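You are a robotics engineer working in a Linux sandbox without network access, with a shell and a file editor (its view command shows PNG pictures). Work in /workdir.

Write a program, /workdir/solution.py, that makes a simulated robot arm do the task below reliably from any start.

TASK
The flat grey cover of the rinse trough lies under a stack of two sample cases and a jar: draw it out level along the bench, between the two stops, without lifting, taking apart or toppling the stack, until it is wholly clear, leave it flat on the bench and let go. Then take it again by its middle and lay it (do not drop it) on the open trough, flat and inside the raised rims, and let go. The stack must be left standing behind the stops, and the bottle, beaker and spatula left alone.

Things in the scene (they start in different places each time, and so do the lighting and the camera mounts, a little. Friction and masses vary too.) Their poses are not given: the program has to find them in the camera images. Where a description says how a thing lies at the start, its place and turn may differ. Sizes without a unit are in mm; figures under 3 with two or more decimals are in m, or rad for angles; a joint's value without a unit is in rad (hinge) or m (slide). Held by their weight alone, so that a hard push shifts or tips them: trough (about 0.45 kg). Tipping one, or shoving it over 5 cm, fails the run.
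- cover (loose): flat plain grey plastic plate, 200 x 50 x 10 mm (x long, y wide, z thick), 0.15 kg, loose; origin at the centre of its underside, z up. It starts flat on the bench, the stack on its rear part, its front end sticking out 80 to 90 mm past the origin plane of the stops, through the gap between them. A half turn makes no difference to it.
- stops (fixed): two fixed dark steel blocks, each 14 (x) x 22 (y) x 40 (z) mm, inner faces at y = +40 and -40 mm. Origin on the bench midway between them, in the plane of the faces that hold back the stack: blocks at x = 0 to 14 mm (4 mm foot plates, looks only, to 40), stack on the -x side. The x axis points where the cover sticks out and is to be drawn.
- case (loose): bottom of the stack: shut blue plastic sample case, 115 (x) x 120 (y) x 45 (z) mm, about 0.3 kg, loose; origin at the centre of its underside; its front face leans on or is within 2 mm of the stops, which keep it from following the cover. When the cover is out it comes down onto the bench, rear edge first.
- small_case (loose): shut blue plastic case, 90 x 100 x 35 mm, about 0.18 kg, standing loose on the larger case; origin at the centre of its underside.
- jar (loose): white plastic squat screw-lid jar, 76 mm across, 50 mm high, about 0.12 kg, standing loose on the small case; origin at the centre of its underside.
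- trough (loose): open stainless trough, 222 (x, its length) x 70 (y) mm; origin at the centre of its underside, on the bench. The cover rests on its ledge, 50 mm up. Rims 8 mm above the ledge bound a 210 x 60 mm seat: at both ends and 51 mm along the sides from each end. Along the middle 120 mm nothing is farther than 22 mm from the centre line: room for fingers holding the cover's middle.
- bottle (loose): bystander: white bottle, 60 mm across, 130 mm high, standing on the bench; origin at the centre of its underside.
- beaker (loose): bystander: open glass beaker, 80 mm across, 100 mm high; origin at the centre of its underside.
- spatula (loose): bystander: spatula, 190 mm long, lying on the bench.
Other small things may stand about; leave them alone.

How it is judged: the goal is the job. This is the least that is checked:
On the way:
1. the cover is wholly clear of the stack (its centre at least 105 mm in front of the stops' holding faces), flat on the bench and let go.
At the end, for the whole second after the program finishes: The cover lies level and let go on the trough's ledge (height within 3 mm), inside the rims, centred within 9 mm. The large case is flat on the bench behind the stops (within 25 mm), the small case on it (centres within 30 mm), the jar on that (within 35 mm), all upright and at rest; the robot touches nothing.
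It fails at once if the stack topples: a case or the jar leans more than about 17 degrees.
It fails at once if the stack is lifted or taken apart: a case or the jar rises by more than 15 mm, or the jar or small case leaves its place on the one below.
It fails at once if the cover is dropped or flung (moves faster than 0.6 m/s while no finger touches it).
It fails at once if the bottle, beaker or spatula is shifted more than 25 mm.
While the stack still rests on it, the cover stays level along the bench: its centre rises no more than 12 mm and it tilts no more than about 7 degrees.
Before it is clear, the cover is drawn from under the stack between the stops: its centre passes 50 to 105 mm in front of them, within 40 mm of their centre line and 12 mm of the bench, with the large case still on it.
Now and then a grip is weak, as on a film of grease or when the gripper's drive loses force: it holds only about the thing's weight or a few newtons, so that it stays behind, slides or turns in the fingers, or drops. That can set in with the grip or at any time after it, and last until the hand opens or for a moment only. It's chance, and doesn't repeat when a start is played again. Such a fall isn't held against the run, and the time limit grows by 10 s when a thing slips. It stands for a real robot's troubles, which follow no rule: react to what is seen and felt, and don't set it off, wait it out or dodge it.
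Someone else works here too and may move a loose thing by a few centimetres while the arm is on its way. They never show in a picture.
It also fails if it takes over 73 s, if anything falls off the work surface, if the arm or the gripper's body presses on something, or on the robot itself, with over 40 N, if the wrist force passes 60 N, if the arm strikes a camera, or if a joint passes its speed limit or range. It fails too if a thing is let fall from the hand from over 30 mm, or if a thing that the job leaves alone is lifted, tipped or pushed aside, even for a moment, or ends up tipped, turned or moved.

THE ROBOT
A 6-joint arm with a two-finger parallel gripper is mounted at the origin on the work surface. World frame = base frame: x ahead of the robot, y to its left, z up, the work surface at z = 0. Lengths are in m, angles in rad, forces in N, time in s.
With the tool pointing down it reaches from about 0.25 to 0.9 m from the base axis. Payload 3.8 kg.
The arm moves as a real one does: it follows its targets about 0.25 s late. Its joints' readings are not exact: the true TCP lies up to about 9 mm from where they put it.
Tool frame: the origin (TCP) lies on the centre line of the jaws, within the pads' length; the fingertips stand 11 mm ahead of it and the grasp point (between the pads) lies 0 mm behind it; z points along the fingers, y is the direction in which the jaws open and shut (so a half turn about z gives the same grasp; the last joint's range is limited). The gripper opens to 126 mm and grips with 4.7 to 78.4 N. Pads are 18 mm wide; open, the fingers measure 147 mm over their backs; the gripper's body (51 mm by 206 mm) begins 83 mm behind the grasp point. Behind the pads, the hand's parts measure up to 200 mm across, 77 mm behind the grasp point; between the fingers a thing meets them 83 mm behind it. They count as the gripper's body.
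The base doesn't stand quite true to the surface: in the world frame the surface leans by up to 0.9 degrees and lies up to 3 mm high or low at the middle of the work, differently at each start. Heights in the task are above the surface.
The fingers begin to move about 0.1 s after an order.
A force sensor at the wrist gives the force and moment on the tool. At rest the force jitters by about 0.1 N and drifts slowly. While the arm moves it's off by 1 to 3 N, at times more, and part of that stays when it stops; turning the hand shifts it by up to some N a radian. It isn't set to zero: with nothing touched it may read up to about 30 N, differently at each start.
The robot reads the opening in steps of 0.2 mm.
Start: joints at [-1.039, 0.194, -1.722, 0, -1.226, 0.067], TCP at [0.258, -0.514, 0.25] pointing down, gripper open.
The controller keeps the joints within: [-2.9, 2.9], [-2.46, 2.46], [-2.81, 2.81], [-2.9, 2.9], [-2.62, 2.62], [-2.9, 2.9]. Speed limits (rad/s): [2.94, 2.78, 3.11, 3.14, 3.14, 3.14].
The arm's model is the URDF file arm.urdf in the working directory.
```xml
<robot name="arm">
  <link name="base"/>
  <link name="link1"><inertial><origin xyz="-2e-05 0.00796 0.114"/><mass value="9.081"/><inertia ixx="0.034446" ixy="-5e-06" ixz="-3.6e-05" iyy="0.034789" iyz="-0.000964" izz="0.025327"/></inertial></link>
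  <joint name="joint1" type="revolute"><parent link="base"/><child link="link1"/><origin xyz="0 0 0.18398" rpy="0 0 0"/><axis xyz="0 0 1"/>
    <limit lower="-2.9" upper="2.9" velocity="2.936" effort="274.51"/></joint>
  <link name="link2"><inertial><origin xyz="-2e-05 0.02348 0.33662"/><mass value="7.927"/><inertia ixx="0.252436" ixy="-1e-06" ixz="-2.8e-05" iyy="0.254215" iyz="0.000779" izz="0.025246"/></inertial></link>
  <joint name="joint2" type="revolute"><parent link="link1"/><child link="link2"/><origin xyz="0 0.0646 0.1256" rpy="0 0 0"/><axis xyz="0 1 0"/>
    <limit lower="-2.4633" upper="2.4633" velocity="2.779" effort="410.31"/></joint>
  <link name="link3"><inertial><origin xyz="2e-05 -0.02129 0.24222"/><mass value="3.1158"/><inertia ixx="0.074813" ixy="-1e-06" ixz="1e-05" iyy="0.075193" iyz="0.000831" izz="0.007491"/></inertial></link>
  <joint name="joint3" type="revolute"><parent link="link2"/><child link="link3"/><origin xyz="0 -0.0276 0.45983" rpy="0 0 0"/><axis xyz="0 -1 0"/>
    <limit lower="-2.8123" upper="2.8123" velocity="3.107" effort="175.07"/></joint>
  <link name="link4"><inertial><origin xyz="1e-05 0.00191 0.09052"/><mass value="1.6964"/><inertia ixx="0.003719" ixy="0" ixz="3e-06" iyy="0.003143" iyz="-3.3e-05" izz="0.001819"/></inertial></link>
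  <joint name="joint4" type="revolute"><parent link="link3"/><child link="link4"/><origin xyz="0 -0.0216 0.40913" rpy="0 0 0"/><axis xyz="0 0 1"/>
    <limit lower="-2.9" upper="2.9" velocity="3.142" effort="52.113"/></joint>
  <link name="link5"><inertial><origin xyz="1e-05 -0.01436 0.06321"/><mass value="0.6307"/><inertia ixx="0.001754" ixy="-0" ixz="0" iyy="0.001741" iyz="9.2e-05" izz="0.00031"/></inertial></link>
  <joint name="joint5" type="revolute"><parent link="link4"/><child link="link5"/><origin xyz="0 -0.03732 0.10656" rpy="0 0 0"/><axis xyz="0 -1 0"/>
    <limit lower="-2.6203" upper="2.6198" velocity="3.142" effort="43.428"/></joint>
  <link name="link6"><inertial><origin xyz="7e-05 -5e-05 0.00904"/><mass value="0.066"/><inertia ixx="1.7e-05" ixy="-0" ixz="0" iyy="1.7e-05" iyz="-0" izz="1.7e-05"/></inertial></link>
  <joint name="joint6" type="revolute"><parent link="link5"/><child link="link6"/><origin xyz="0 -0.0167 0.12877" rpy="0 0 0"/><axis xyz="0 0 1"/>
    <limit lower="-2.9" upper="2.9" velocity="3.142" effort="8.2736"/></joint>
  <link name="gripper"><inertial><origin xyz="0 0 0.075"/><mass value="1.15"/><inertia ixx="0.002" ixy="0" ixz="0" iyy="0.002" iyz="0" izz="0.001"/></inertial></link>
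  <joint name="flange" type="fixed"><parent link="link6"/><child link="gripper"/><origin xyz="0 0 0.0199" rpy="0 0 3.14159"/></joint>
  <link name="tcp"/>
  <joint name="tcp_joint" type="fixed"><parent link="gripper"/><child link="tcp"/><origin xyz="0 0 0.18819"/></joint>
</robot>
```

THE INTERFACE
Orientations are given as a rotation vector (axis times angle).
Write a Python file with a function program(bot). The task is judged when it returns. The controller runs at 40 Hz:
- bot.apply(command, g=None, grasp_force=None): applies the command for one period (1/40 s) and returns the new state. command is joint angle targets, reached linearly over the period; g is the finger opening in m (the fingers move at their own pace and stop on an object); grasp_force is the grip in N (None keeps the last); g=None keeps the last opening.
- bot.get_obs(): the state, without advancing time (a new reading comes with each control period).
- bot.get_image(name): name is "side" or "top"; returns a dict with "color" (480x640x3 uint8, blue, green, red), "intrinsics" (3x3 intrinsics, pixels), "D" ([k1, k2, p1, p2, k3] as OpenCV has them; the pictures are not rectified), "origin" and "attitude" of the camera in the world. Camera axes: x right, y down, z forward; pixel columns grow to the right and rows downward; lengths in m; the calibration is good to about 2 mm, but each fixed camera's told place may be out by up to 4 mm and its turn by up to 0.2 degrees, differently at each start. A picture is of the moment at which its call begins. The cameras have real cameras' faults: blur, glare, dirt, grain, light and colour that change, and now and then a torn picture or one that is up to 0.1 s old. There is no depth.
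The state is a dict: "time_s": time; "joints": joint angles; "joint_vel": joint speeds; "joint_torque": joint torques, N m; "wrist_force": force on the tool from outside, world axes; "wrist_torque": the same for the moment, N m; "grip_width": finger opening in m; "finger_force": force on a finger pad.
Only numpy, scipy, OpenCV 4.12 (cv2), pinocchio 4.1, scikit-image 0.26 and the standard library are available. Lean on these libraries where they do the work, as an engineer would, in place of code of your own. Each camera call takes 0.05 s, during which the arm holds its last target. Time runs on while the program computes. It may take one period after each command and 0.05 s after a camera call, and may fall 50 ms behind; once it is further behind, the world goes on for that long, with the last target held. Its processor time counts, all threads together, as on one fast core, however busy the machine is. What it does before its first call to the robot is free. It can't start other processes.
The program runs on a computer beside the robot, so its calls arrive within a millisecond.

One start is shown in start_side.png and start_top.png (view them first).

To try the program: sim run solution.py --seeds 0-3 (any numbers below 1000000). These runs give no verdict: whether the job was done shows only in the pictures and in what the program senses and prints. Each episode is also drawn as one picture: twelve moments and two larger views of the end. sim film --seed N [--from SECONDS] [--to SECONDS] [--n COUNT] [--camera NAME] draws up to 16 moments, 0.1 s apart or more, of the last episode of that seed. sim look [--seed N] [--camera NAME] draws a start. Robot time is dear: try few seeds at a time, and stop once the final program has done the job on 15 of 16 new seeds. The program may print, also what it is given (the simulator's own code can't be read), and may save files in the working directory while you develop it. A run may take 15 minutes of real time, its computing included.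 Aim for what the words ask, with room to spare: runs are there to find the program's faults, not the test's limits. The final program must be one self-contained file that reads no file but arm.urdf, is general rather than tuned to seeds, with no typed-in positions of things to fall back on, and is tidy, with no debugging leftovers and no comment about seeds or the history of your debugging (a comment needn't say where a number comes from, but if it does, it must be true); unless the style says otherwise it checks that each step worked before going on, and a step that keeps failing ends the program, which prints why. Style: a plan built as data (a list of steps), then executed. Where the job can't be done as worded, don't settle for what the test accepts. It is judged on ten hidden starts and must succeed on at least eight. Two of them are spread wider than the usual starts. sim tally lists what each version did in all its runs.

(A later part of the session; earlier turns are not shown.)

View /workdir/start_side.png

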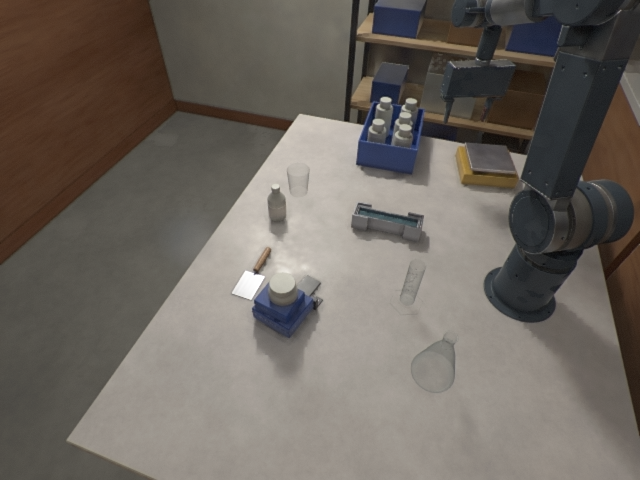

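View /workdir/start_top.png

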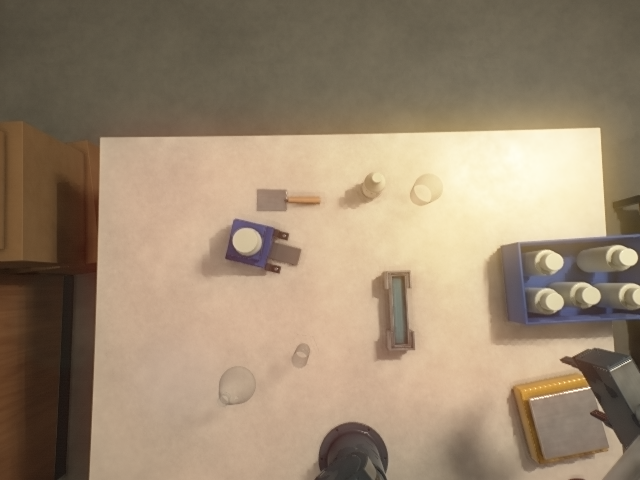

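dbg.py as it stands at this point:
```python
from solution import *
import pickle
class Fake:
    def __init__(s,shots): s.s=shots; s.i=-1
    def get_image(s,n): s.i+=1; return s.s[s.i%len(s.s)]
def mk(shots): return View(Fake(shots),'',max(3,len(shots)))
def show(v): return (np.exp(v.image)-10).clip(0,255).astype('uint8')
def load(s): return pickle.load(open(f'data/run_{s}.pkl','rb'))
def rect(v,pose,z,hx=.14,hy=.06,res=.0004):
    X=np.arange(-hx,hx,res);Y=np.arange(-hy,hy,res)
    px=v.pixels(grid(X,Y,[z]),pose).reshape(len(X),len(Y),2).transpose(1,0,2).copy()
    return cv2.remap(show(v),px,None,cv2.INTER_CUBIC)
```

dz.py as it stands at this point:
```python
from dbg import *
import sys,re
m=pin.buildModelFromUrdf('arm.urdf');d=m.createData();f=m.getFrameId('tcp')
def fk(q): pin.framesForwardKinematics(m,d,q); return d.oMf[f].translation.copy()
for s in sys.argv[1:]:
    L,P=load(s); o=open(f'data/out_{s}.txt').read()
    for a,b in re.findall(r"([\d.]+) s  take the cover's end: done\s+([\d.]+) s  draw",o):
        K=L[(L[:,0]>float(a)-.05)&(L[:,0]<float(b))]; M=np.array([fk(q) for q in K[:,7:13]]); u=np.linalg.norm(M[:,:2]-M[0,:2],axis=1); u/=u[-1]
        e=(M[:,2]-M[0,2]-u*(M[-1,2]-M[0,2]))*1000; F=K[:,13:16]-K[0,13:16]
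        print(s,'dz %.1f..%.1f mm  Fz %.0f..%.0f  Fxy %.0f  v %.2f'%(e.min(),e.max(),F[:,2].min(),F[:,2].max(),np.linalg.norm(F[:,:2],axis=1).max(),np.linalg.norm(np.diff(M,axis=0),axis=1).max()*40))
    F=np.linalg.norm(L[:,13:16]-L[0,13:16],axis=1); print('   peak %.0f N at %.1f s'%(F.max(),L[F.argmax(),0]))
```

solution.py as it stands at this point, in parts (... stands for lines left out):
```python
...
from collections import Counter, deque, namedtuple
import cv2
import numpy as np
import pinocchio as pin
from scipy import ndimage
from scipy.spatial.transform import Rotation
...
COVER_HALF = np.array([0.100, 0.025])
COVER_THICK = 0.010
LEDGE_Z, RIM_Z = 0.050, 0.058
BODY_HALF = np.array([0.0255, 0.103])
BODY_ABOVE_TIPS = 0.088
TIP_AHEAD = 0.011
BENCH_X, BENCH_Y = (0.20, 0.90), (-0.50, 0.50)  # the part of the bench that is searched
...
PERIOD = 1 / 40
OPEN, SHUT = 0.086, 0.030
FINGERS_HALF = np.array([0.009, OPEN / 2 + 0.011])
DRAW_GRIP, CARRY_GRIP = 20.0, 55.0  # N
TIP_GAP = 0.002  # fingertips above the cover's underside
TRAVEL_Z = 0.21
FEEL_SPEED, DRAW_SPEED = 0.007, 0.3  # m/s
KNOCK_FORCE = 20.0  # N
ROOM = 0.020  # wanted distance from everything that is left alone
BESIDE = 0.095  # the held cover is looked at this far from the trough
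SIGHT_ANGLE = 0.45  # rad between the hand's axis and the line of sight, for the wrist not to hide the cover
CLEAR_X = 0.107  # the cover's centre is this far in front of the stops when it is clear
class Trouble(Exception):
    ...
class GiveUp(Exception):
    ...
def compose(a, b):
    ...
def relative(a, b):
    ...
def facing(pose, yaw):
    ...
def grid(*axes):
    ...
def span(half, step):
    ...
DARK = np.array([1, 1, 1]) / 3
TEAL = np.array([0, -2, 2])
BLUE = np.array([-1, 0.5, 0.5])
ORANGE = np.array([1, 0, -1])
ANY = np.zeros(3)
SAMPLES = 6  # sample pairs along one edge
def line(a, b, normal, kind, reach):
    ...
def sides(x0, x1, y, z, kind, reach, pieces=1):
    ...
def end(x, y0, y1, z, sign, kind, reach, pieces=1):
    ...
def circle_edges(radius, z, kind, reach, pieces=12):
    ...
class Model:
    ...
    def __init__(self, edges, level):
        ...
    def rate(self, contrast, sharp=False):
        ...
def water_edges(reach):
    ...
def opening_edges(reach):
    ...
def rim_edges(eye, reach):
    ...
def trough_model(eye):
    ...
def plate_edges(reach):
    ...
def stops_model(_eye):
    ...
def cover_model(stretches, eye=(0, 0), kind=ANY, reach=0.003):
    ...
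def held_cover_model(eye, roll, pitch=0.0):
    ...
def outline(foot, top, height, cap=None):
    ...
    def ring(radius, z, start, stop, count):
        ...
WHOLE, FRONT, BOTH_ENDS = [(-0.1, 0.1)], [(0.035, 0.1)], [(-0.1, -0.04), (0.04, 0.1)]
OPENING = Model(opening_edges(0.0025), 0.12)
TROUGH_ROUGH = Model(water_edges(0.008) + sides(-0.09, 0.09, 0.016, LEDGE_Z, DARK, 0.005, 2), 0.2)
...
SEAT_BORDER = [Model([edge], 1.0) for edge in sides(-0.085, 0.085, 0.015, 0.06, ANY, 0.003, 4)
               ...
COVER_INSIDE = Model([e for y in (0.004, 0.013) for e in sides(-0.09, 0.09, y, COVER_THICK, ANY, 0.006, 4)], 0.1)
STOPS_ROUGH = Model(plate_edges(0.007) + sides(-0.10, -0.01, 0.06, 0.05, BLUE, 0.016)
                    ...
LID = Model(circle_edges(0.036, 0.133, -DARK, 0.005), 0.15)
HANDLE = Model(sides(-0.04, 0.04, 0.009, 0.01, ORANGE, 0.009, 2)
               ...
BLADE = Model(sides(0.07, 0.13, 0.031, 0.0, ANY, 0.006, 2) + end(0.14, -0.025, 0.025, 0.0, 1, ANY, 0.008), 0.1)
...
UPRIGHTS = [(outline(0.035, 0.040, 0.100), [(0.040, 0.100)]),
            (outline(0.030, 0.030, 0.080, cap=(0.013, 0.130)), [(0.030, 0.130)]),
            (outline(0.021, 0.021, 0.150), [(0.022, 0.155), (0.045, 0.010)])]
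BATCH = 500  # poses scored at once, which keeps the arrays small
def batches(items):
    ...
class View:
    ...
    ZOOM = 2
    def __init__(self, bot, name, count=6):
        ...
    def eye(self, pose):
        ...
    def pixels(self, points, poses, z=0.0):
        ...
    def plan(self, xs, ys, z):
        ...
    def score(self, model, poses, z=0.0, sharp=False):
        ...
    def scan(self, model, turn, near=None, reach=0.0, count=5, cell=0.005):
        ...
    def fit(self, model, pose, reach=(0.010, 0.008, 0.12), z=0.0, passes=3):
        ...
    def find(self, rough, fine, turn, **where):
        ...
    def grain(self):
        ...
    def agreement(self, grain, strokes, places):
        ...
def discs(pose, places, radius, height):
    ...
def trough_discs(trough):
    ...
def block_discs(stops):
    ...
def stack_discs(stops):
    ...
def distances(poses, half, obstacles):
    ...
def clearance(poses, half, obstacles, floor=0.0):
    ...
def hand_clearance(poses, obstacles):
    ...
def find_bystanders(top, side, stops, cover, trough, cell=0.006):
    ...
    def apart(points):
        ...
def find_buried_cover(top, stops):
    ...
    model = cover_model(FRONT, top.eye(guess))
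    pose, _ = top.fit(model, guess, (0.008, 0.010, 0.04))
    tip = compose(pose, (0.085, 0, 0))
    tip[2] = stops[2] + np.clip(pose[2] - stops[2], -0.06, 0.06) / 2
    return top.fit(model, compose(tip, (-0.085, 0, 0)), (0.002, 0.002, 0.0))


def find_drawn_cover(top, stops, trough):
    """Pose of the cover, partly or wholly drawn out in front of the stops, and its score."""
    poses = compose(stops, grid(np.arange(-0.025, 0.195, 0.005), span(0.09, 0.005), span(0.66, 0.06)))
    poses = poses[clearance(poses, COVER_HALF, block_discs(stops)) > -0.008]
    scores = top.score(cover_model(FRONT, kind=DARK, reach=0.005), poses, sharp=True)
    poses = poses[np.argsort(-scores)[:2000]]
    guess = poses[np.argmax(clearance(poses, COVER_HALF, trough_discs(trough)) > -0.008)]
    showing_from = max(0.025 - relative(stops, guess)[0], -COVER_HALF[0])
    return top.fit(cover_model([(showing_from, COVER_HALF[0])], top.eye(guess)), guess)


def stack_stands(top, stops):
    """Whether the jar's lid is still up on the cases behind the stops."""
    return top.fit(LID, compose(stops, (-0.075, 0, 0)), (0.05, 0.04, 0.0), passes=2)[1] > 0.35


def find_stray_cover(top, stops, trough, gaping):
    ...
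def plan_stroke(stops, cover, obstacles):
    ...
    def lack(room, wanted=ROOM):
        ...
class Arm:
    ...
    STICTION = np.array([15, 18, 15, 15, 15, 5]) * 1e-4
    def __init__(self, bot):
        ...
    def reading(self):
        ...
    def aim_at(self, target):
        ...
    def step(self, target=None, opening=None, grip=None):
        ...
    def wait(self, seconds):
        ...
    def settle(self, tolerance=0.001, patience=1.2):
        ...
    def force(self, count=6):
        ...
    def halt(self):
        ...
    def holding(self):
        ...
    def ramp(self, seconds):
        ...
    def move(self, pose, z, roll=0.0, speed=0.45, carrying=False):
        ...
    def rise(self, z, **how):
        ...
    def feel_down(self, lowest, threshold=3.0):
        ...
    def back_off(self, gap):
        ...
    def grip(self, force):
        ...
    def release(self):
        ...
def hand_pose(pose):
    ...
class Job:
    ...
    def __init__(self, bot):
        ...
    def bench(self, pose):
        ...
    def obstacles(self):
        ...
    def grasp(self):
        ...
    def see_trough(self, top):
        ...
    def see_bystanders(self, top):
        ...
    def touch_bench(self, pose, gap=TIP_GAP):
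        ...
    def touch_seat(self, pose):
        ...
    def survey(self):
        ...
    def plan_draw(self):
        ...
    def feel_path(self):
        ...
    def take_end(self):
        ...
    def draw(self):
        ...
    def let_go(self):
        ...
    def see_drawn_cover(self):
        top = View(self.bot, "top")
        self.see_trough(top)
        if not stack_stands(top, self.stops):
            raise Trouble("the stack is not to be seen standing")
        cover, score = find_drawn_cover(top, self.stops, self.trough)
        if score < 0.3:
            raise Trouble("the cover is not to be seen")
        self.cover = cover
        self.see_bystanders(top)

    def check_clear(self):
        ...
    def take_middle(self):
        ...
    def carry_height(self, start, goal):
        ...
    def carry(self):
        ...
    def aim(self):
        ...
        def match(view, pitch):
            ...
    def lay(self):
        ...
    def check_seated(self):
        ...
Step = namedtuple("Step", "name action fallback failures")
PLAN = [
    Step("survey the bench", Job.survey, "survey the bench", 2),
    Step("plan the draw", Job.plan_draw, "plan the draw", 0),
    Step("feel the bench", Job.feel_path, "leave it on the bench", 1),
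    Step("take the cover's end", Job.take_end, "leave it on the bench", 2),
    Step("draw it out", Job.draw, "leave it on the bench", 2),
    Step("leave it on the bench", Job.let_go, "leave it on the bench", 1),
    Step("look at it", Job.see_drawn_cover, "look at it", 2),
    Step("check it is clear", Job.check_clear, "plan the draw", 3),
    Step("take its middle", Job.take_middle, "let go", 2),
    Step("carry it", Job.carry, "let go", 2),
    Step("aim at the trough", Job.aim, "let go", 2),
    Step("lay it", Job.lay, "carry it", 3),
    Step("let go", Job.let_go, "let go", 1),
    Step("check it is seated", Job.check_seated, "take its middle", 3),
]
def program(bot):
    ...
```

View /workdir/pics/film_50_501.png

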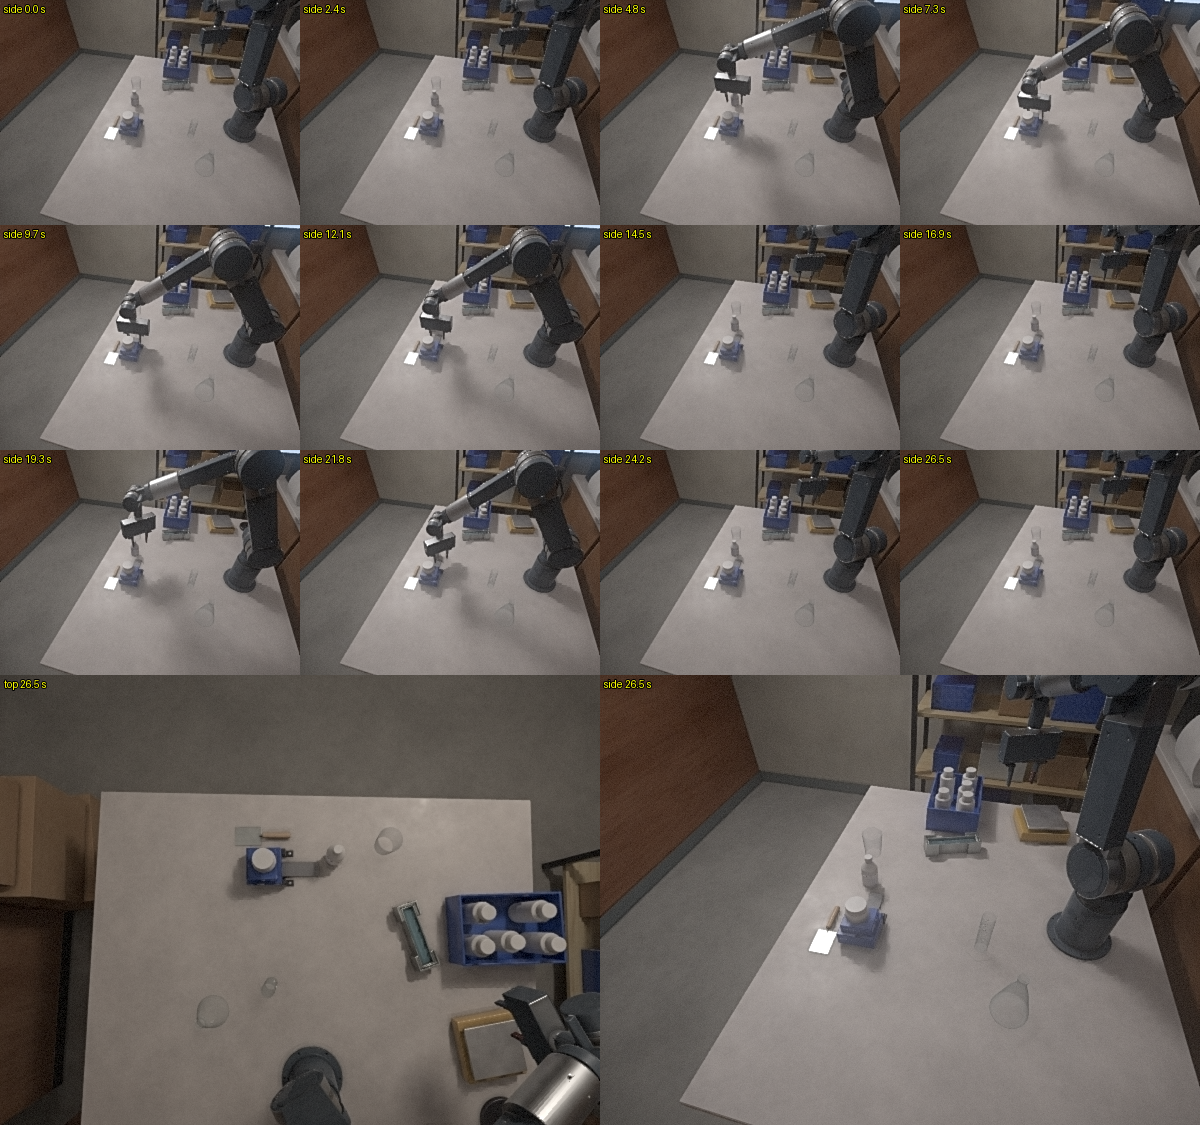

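```bash
cd /workdir; echo 'PLAN[:]=PLAN[:7]' > inject.py; ./goi.sh 501; cat > t14.py <<'E'
from dbg import *
np.set_printoptions(precision=3,suppress=True,linewidth=200)
L,P=load(501); T=[p for p in P if p[0]=='top']; S=[p for p in P if p[0]=='side']; a=mk(T[0][3]); v=mk(T[1][3])
st=a.find(STOPS_ROUGH,stops_model,2*np.pi,count=10)[0]; tr=a.find(TROUGH_ROUGH,trough_model,np.pi)[0]; c=find_buried_cover(a,st)[0]
B=find_bystanders(a,mk(S[0][3]),st,c,tr); print(relative(st,B[B[:,2]>.02][:,:3])[:,:2]); h,e,r=plan_stroke(st,c,np.r_[B,trough_discs(tr)]); print(h,relative(st,e),r)
d,sc=find_drawn_cover(v,st,tr); print(relative(st,d),sc)
cv2.imwrite('z.png',np.hstack([rect(u,compose(st,(.1,0,0)),.01,.2,.12,.0005) for u in (a,v)]))
E
python3 t14.py
```

View /workdir/z.png

```text
seed 501: ran (17.47 s, 2.2 s of it while the program computed)
  peaks : {'wrist_N': 11.14, 'joint_speed': 0.57}
             the next stroke leaves -1 mm of room
    The cover is on the trough.
seed 501 drawn, picture: /workdir/pics/film_51_501.png
[[ 0.352  0.075]
 [ 0.179  0.038]
 [-0.04  -0.384]
 [-0.04  -0.384]]
0.066 [ 0.027 -0.001 -0.012] -0.0005314154932650091
[ 0.117 -0.021  0.724] 0.6354212
```

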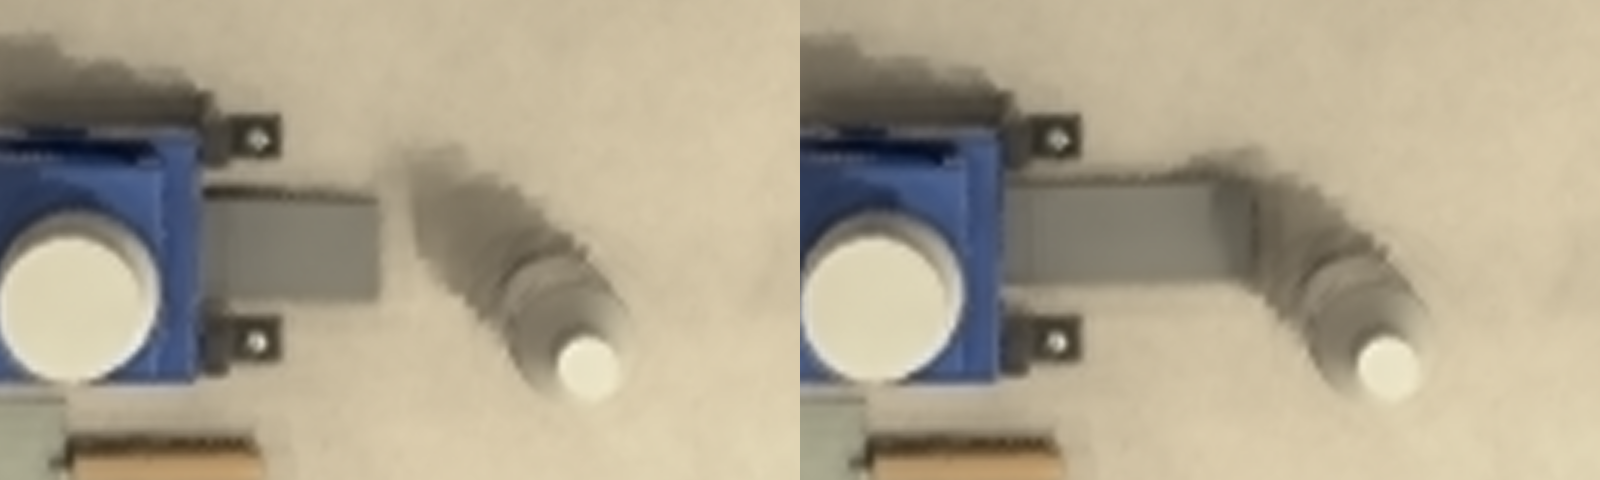

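```bash
cd /workdir; python3 - <<'E'
s=open('solution.py').read()
def rep(a,b):
    global s
    assert a in s,a
    s=s.replace(a,b)
def between(a,b,new):
    global s
    i=s.index(a); j=s.index(b,i); s=s[:i]+new+s[j:]
between("def find_drawn_cover","def stack_stands",'''def find_drawn_cover(top, stops, start, goal):
    """Pose and score of the cover after a stroke from `start` to `goal`.

    It lies at the goal, or on the way there if it slipped, or near the goal if someone has moved it.
    Of these, the pose with the greatest length of matching outline wins.
    """
    steps = int(np.linalg.norm((goal - start)[:2]) / 0.008) + 2
    guesses = [(pose, 0.0) for pose in np.linspace(start, goal, steps)] + [(goal, 0.015)]
    if relative(stops, goal)[0] > CLEAR_X:
        nearby = top.scan(cover_model(WHOLE, reach=0.006), np.pi, near=goal, reach=0.06, count=4)
        guesses += [(facing(pose, goal[2]), -0.03) for pose in nearby]
    fits = []
    for guess, bonus in guesses:
        out = relative(stops, guess)[0]
        showing_from = -COVER_HALF[0] if out > CLEAR_X else 0.02 - out
        model = cover_model([(showing_from, COVER_HALF[0])], top.eye(guess))
        pose, score = top.fit(model, guess, (0.004, 0.010, 0.12), passes=2)
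        fits.append(((score - 0.5) * 2 * (COVER_HALF[0] - showing_from + 0.05) + bonus, model, pose))
    _, model, pose = max(fits, key=lambda fit: fit[0])
    return top.fit(model, pose, (0.002, 0.002, 0.02))


''')
rep("find_drawn_cover(top, self.stops, self.trough)","find_drawn_cover(top, self.stops, self.cover, self.stroke_end)")
open('solution.py','w').write(s)
E
cat > t15.py <<'E'
from dbg import *
import re,time,glob
np.set_printoptions(precision=3,suppress=True,linewidth=200)
for f in sorted(glob.glob('data/run_*.pkl')):
    s=re.findall(r'\d+',f)[0]
    try: L,P=load(s)
    except Exception: continue
    o=open(f'data/out_{s}.txt').read(); T=[p for p in P if p[0]=='top' and len(p[3])>3]; a=mk(T[0][3]); st=a.find(STOPS_ROUGH,stops_model,2*np.pi,count=10)[0]; c=find_buried_cover(a,st)[0]
    G=re.findall(r'stroke to \[(.*?)\]',o) or ['.027 -.001 -.012']; old=re.findall(r'cover at \[(.*?)\]',o) or ['']
    for k,g in enumerate(G):
        v=mk(T[k+1][3]); g=compose(st,np.array(g.split(),float)); t=time.process_time(); n,sc=find_drawn_cover(v,st,c,g); t=time.process_time()-t
        m=find_drawn_cover(v,st,c,g+(.025,.02,.15))[0] if relative(st,n)[0]>.11 else n
        f=find_drawn_cover(v,st,c,c+(g-c)*(.14/(relative(st,g)[0]-relative(st,c)[0])))[0] if relative(st,g)[0]<.1 and k==0 else n
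        print(s,relative(st,n),'%.2f'%sc,'old',old[k],'| moved err',relative(n,m),'slip err',relative(n,f),'%.2fs'%t); c=n
E
export OMP_NUM_THREADS=1 OPENBLAS_NUM_THREADS=1; python3 t15.py
```

```text
0 [ 0.001  0.011 -0.207] 0.64 old  0.001  0.011 -0.209 | moved err [0. 0. 0.] slip err [0. 0. 0.] 0.35s
0 [ 0.123 -0.046 -0.297] 0.79 old  0.123 -0.046 -0.296 | moved err [-0.023 -0.     0.003] slip err [0. 0. 0.] 0.34s
1 [ 0.12   0.001 -0.002] 0.94 old  0.121  0.001 -0.005 | moved err [ 0.    -0.     0.001] slip err [0. 0. 0.] 0.35s
101 [-0.02  -0.001 -0.141] 0.95 old -0.019  0.003 -0.21  | moved err [0. 0. 0.] slip err [0. 0. 0.] 0.32s
101 [ 0.135 -0.049 -0.355] 0.97 old  0.135 -0.049 -0.355 | moved err [ 0.    -0.    -0.001] slip err [0. 0. 0.] 0.39s
12 [0.122 0.02  0.287] 0.99 old 0.122 0.02  0.287 | moved err [-0.106  0.002 -0.039] slip err [0. 0. 0.] 0.36s
15 [ 0.023 -0.012 -0.121] 0.96 old  0.023 -0.012 -0.125 | moved err [0. 0. 0.] slip err [ 0.001 -0.     0.005] 0.07s
15 [ 0.112 -0.028 -0.469] 0.94 old  0.112 -0.028 -0.471 | moved err [-0.029  0.    -0.013] slip err [0. 0. 0.] 0.26s
18 [ 0.126 -0.002 -0.015] 0.90 old  0.126 -0.002 -0.015 | moved err [-0.058  0.     0.004] slip err [0. 0. 0.] 0.32s
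2 [ 0.127 -0.007 -0.135] 0.97 old  0.127 -0.007 -0.135 | moved err [-0.02  -0.     0.001] slip err [0. 0. 0.] 0.33s
29 [0.124 0.023 0.344] 0.90 old 0.124 0.023 0.344 | moved err [-0.096  0.009 -0.131] slip err [0. 0. 0.] 0.36s
3 [ 0.124  0.003 -0.029] 0.89 old  0.124  0.002 -0.027 | moved err [-0.     0.     0.001] slip err [0. 0. 0.] 0.34s
4 [-0.012  0.001 -0.018] 0.99 old -0.012  0.001 -0.012 | moved err [0. 0. 0.] slip err [0. 0. 0.] 0.39s
4 [ 0.124 -0.002  0.009] 0.99 old  0.124 -0.002  0.009 | moved err [-0.047 -0.    -0.004] slip err [0. 0. 0.] 0.30s
42 [ 0.047 -0.011 -0.096] 0.95 old  0.047 -0.011 -0.094 | moved err [0. 0. 0.] slip err [ 0.     0.    -0.002] 0.09s
42 [ 0.119 -0.011 -0.125] 0.92 old  0.119 -0.011 -0.125 | moved err [-0.038 -0.     0.   ] slip err [0. 0. 0.] 0.27s
501 [ 0.03  -0.005 -0.025] 0.91 old  | moved err [0. 0. 0.] slip err [-0.     0.     0.001] 0.08s
6 [ 0.124 -0.    -0.011] 0.98 old  0.124 -0.    -0.011 | moved err [-0.063  0.    -0.011] slip err [0. 0. 0.] 0.28s
74 [ 0.124 -0.002  0.047] 0.85 old  0.124 -0.001  0.043 | moved err [-0.    -0.    -0.002] slip err [0. 0. 0.] 0.34s
8 [ 0.11 -0.02 -0.2 ] 0.94 old  0.112 -0.02  -0.2   | moved err [-0.054  0.    -0.002] slip err [0. 0. 0.] 0.30s
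82 [0.048 0.017 0.187] 0.98 old 0.048 0.017 0.19  | moved err [0. 0. 0.] slip err [ 0.     0.    -0.001] 0.13s
82 [0.111 0.03  0.396] 0.96 old 0.113 0.031 0.398 | moved err [-0.056  0.    -0.002] slip err [0. 0. 0.] 0.27s
```

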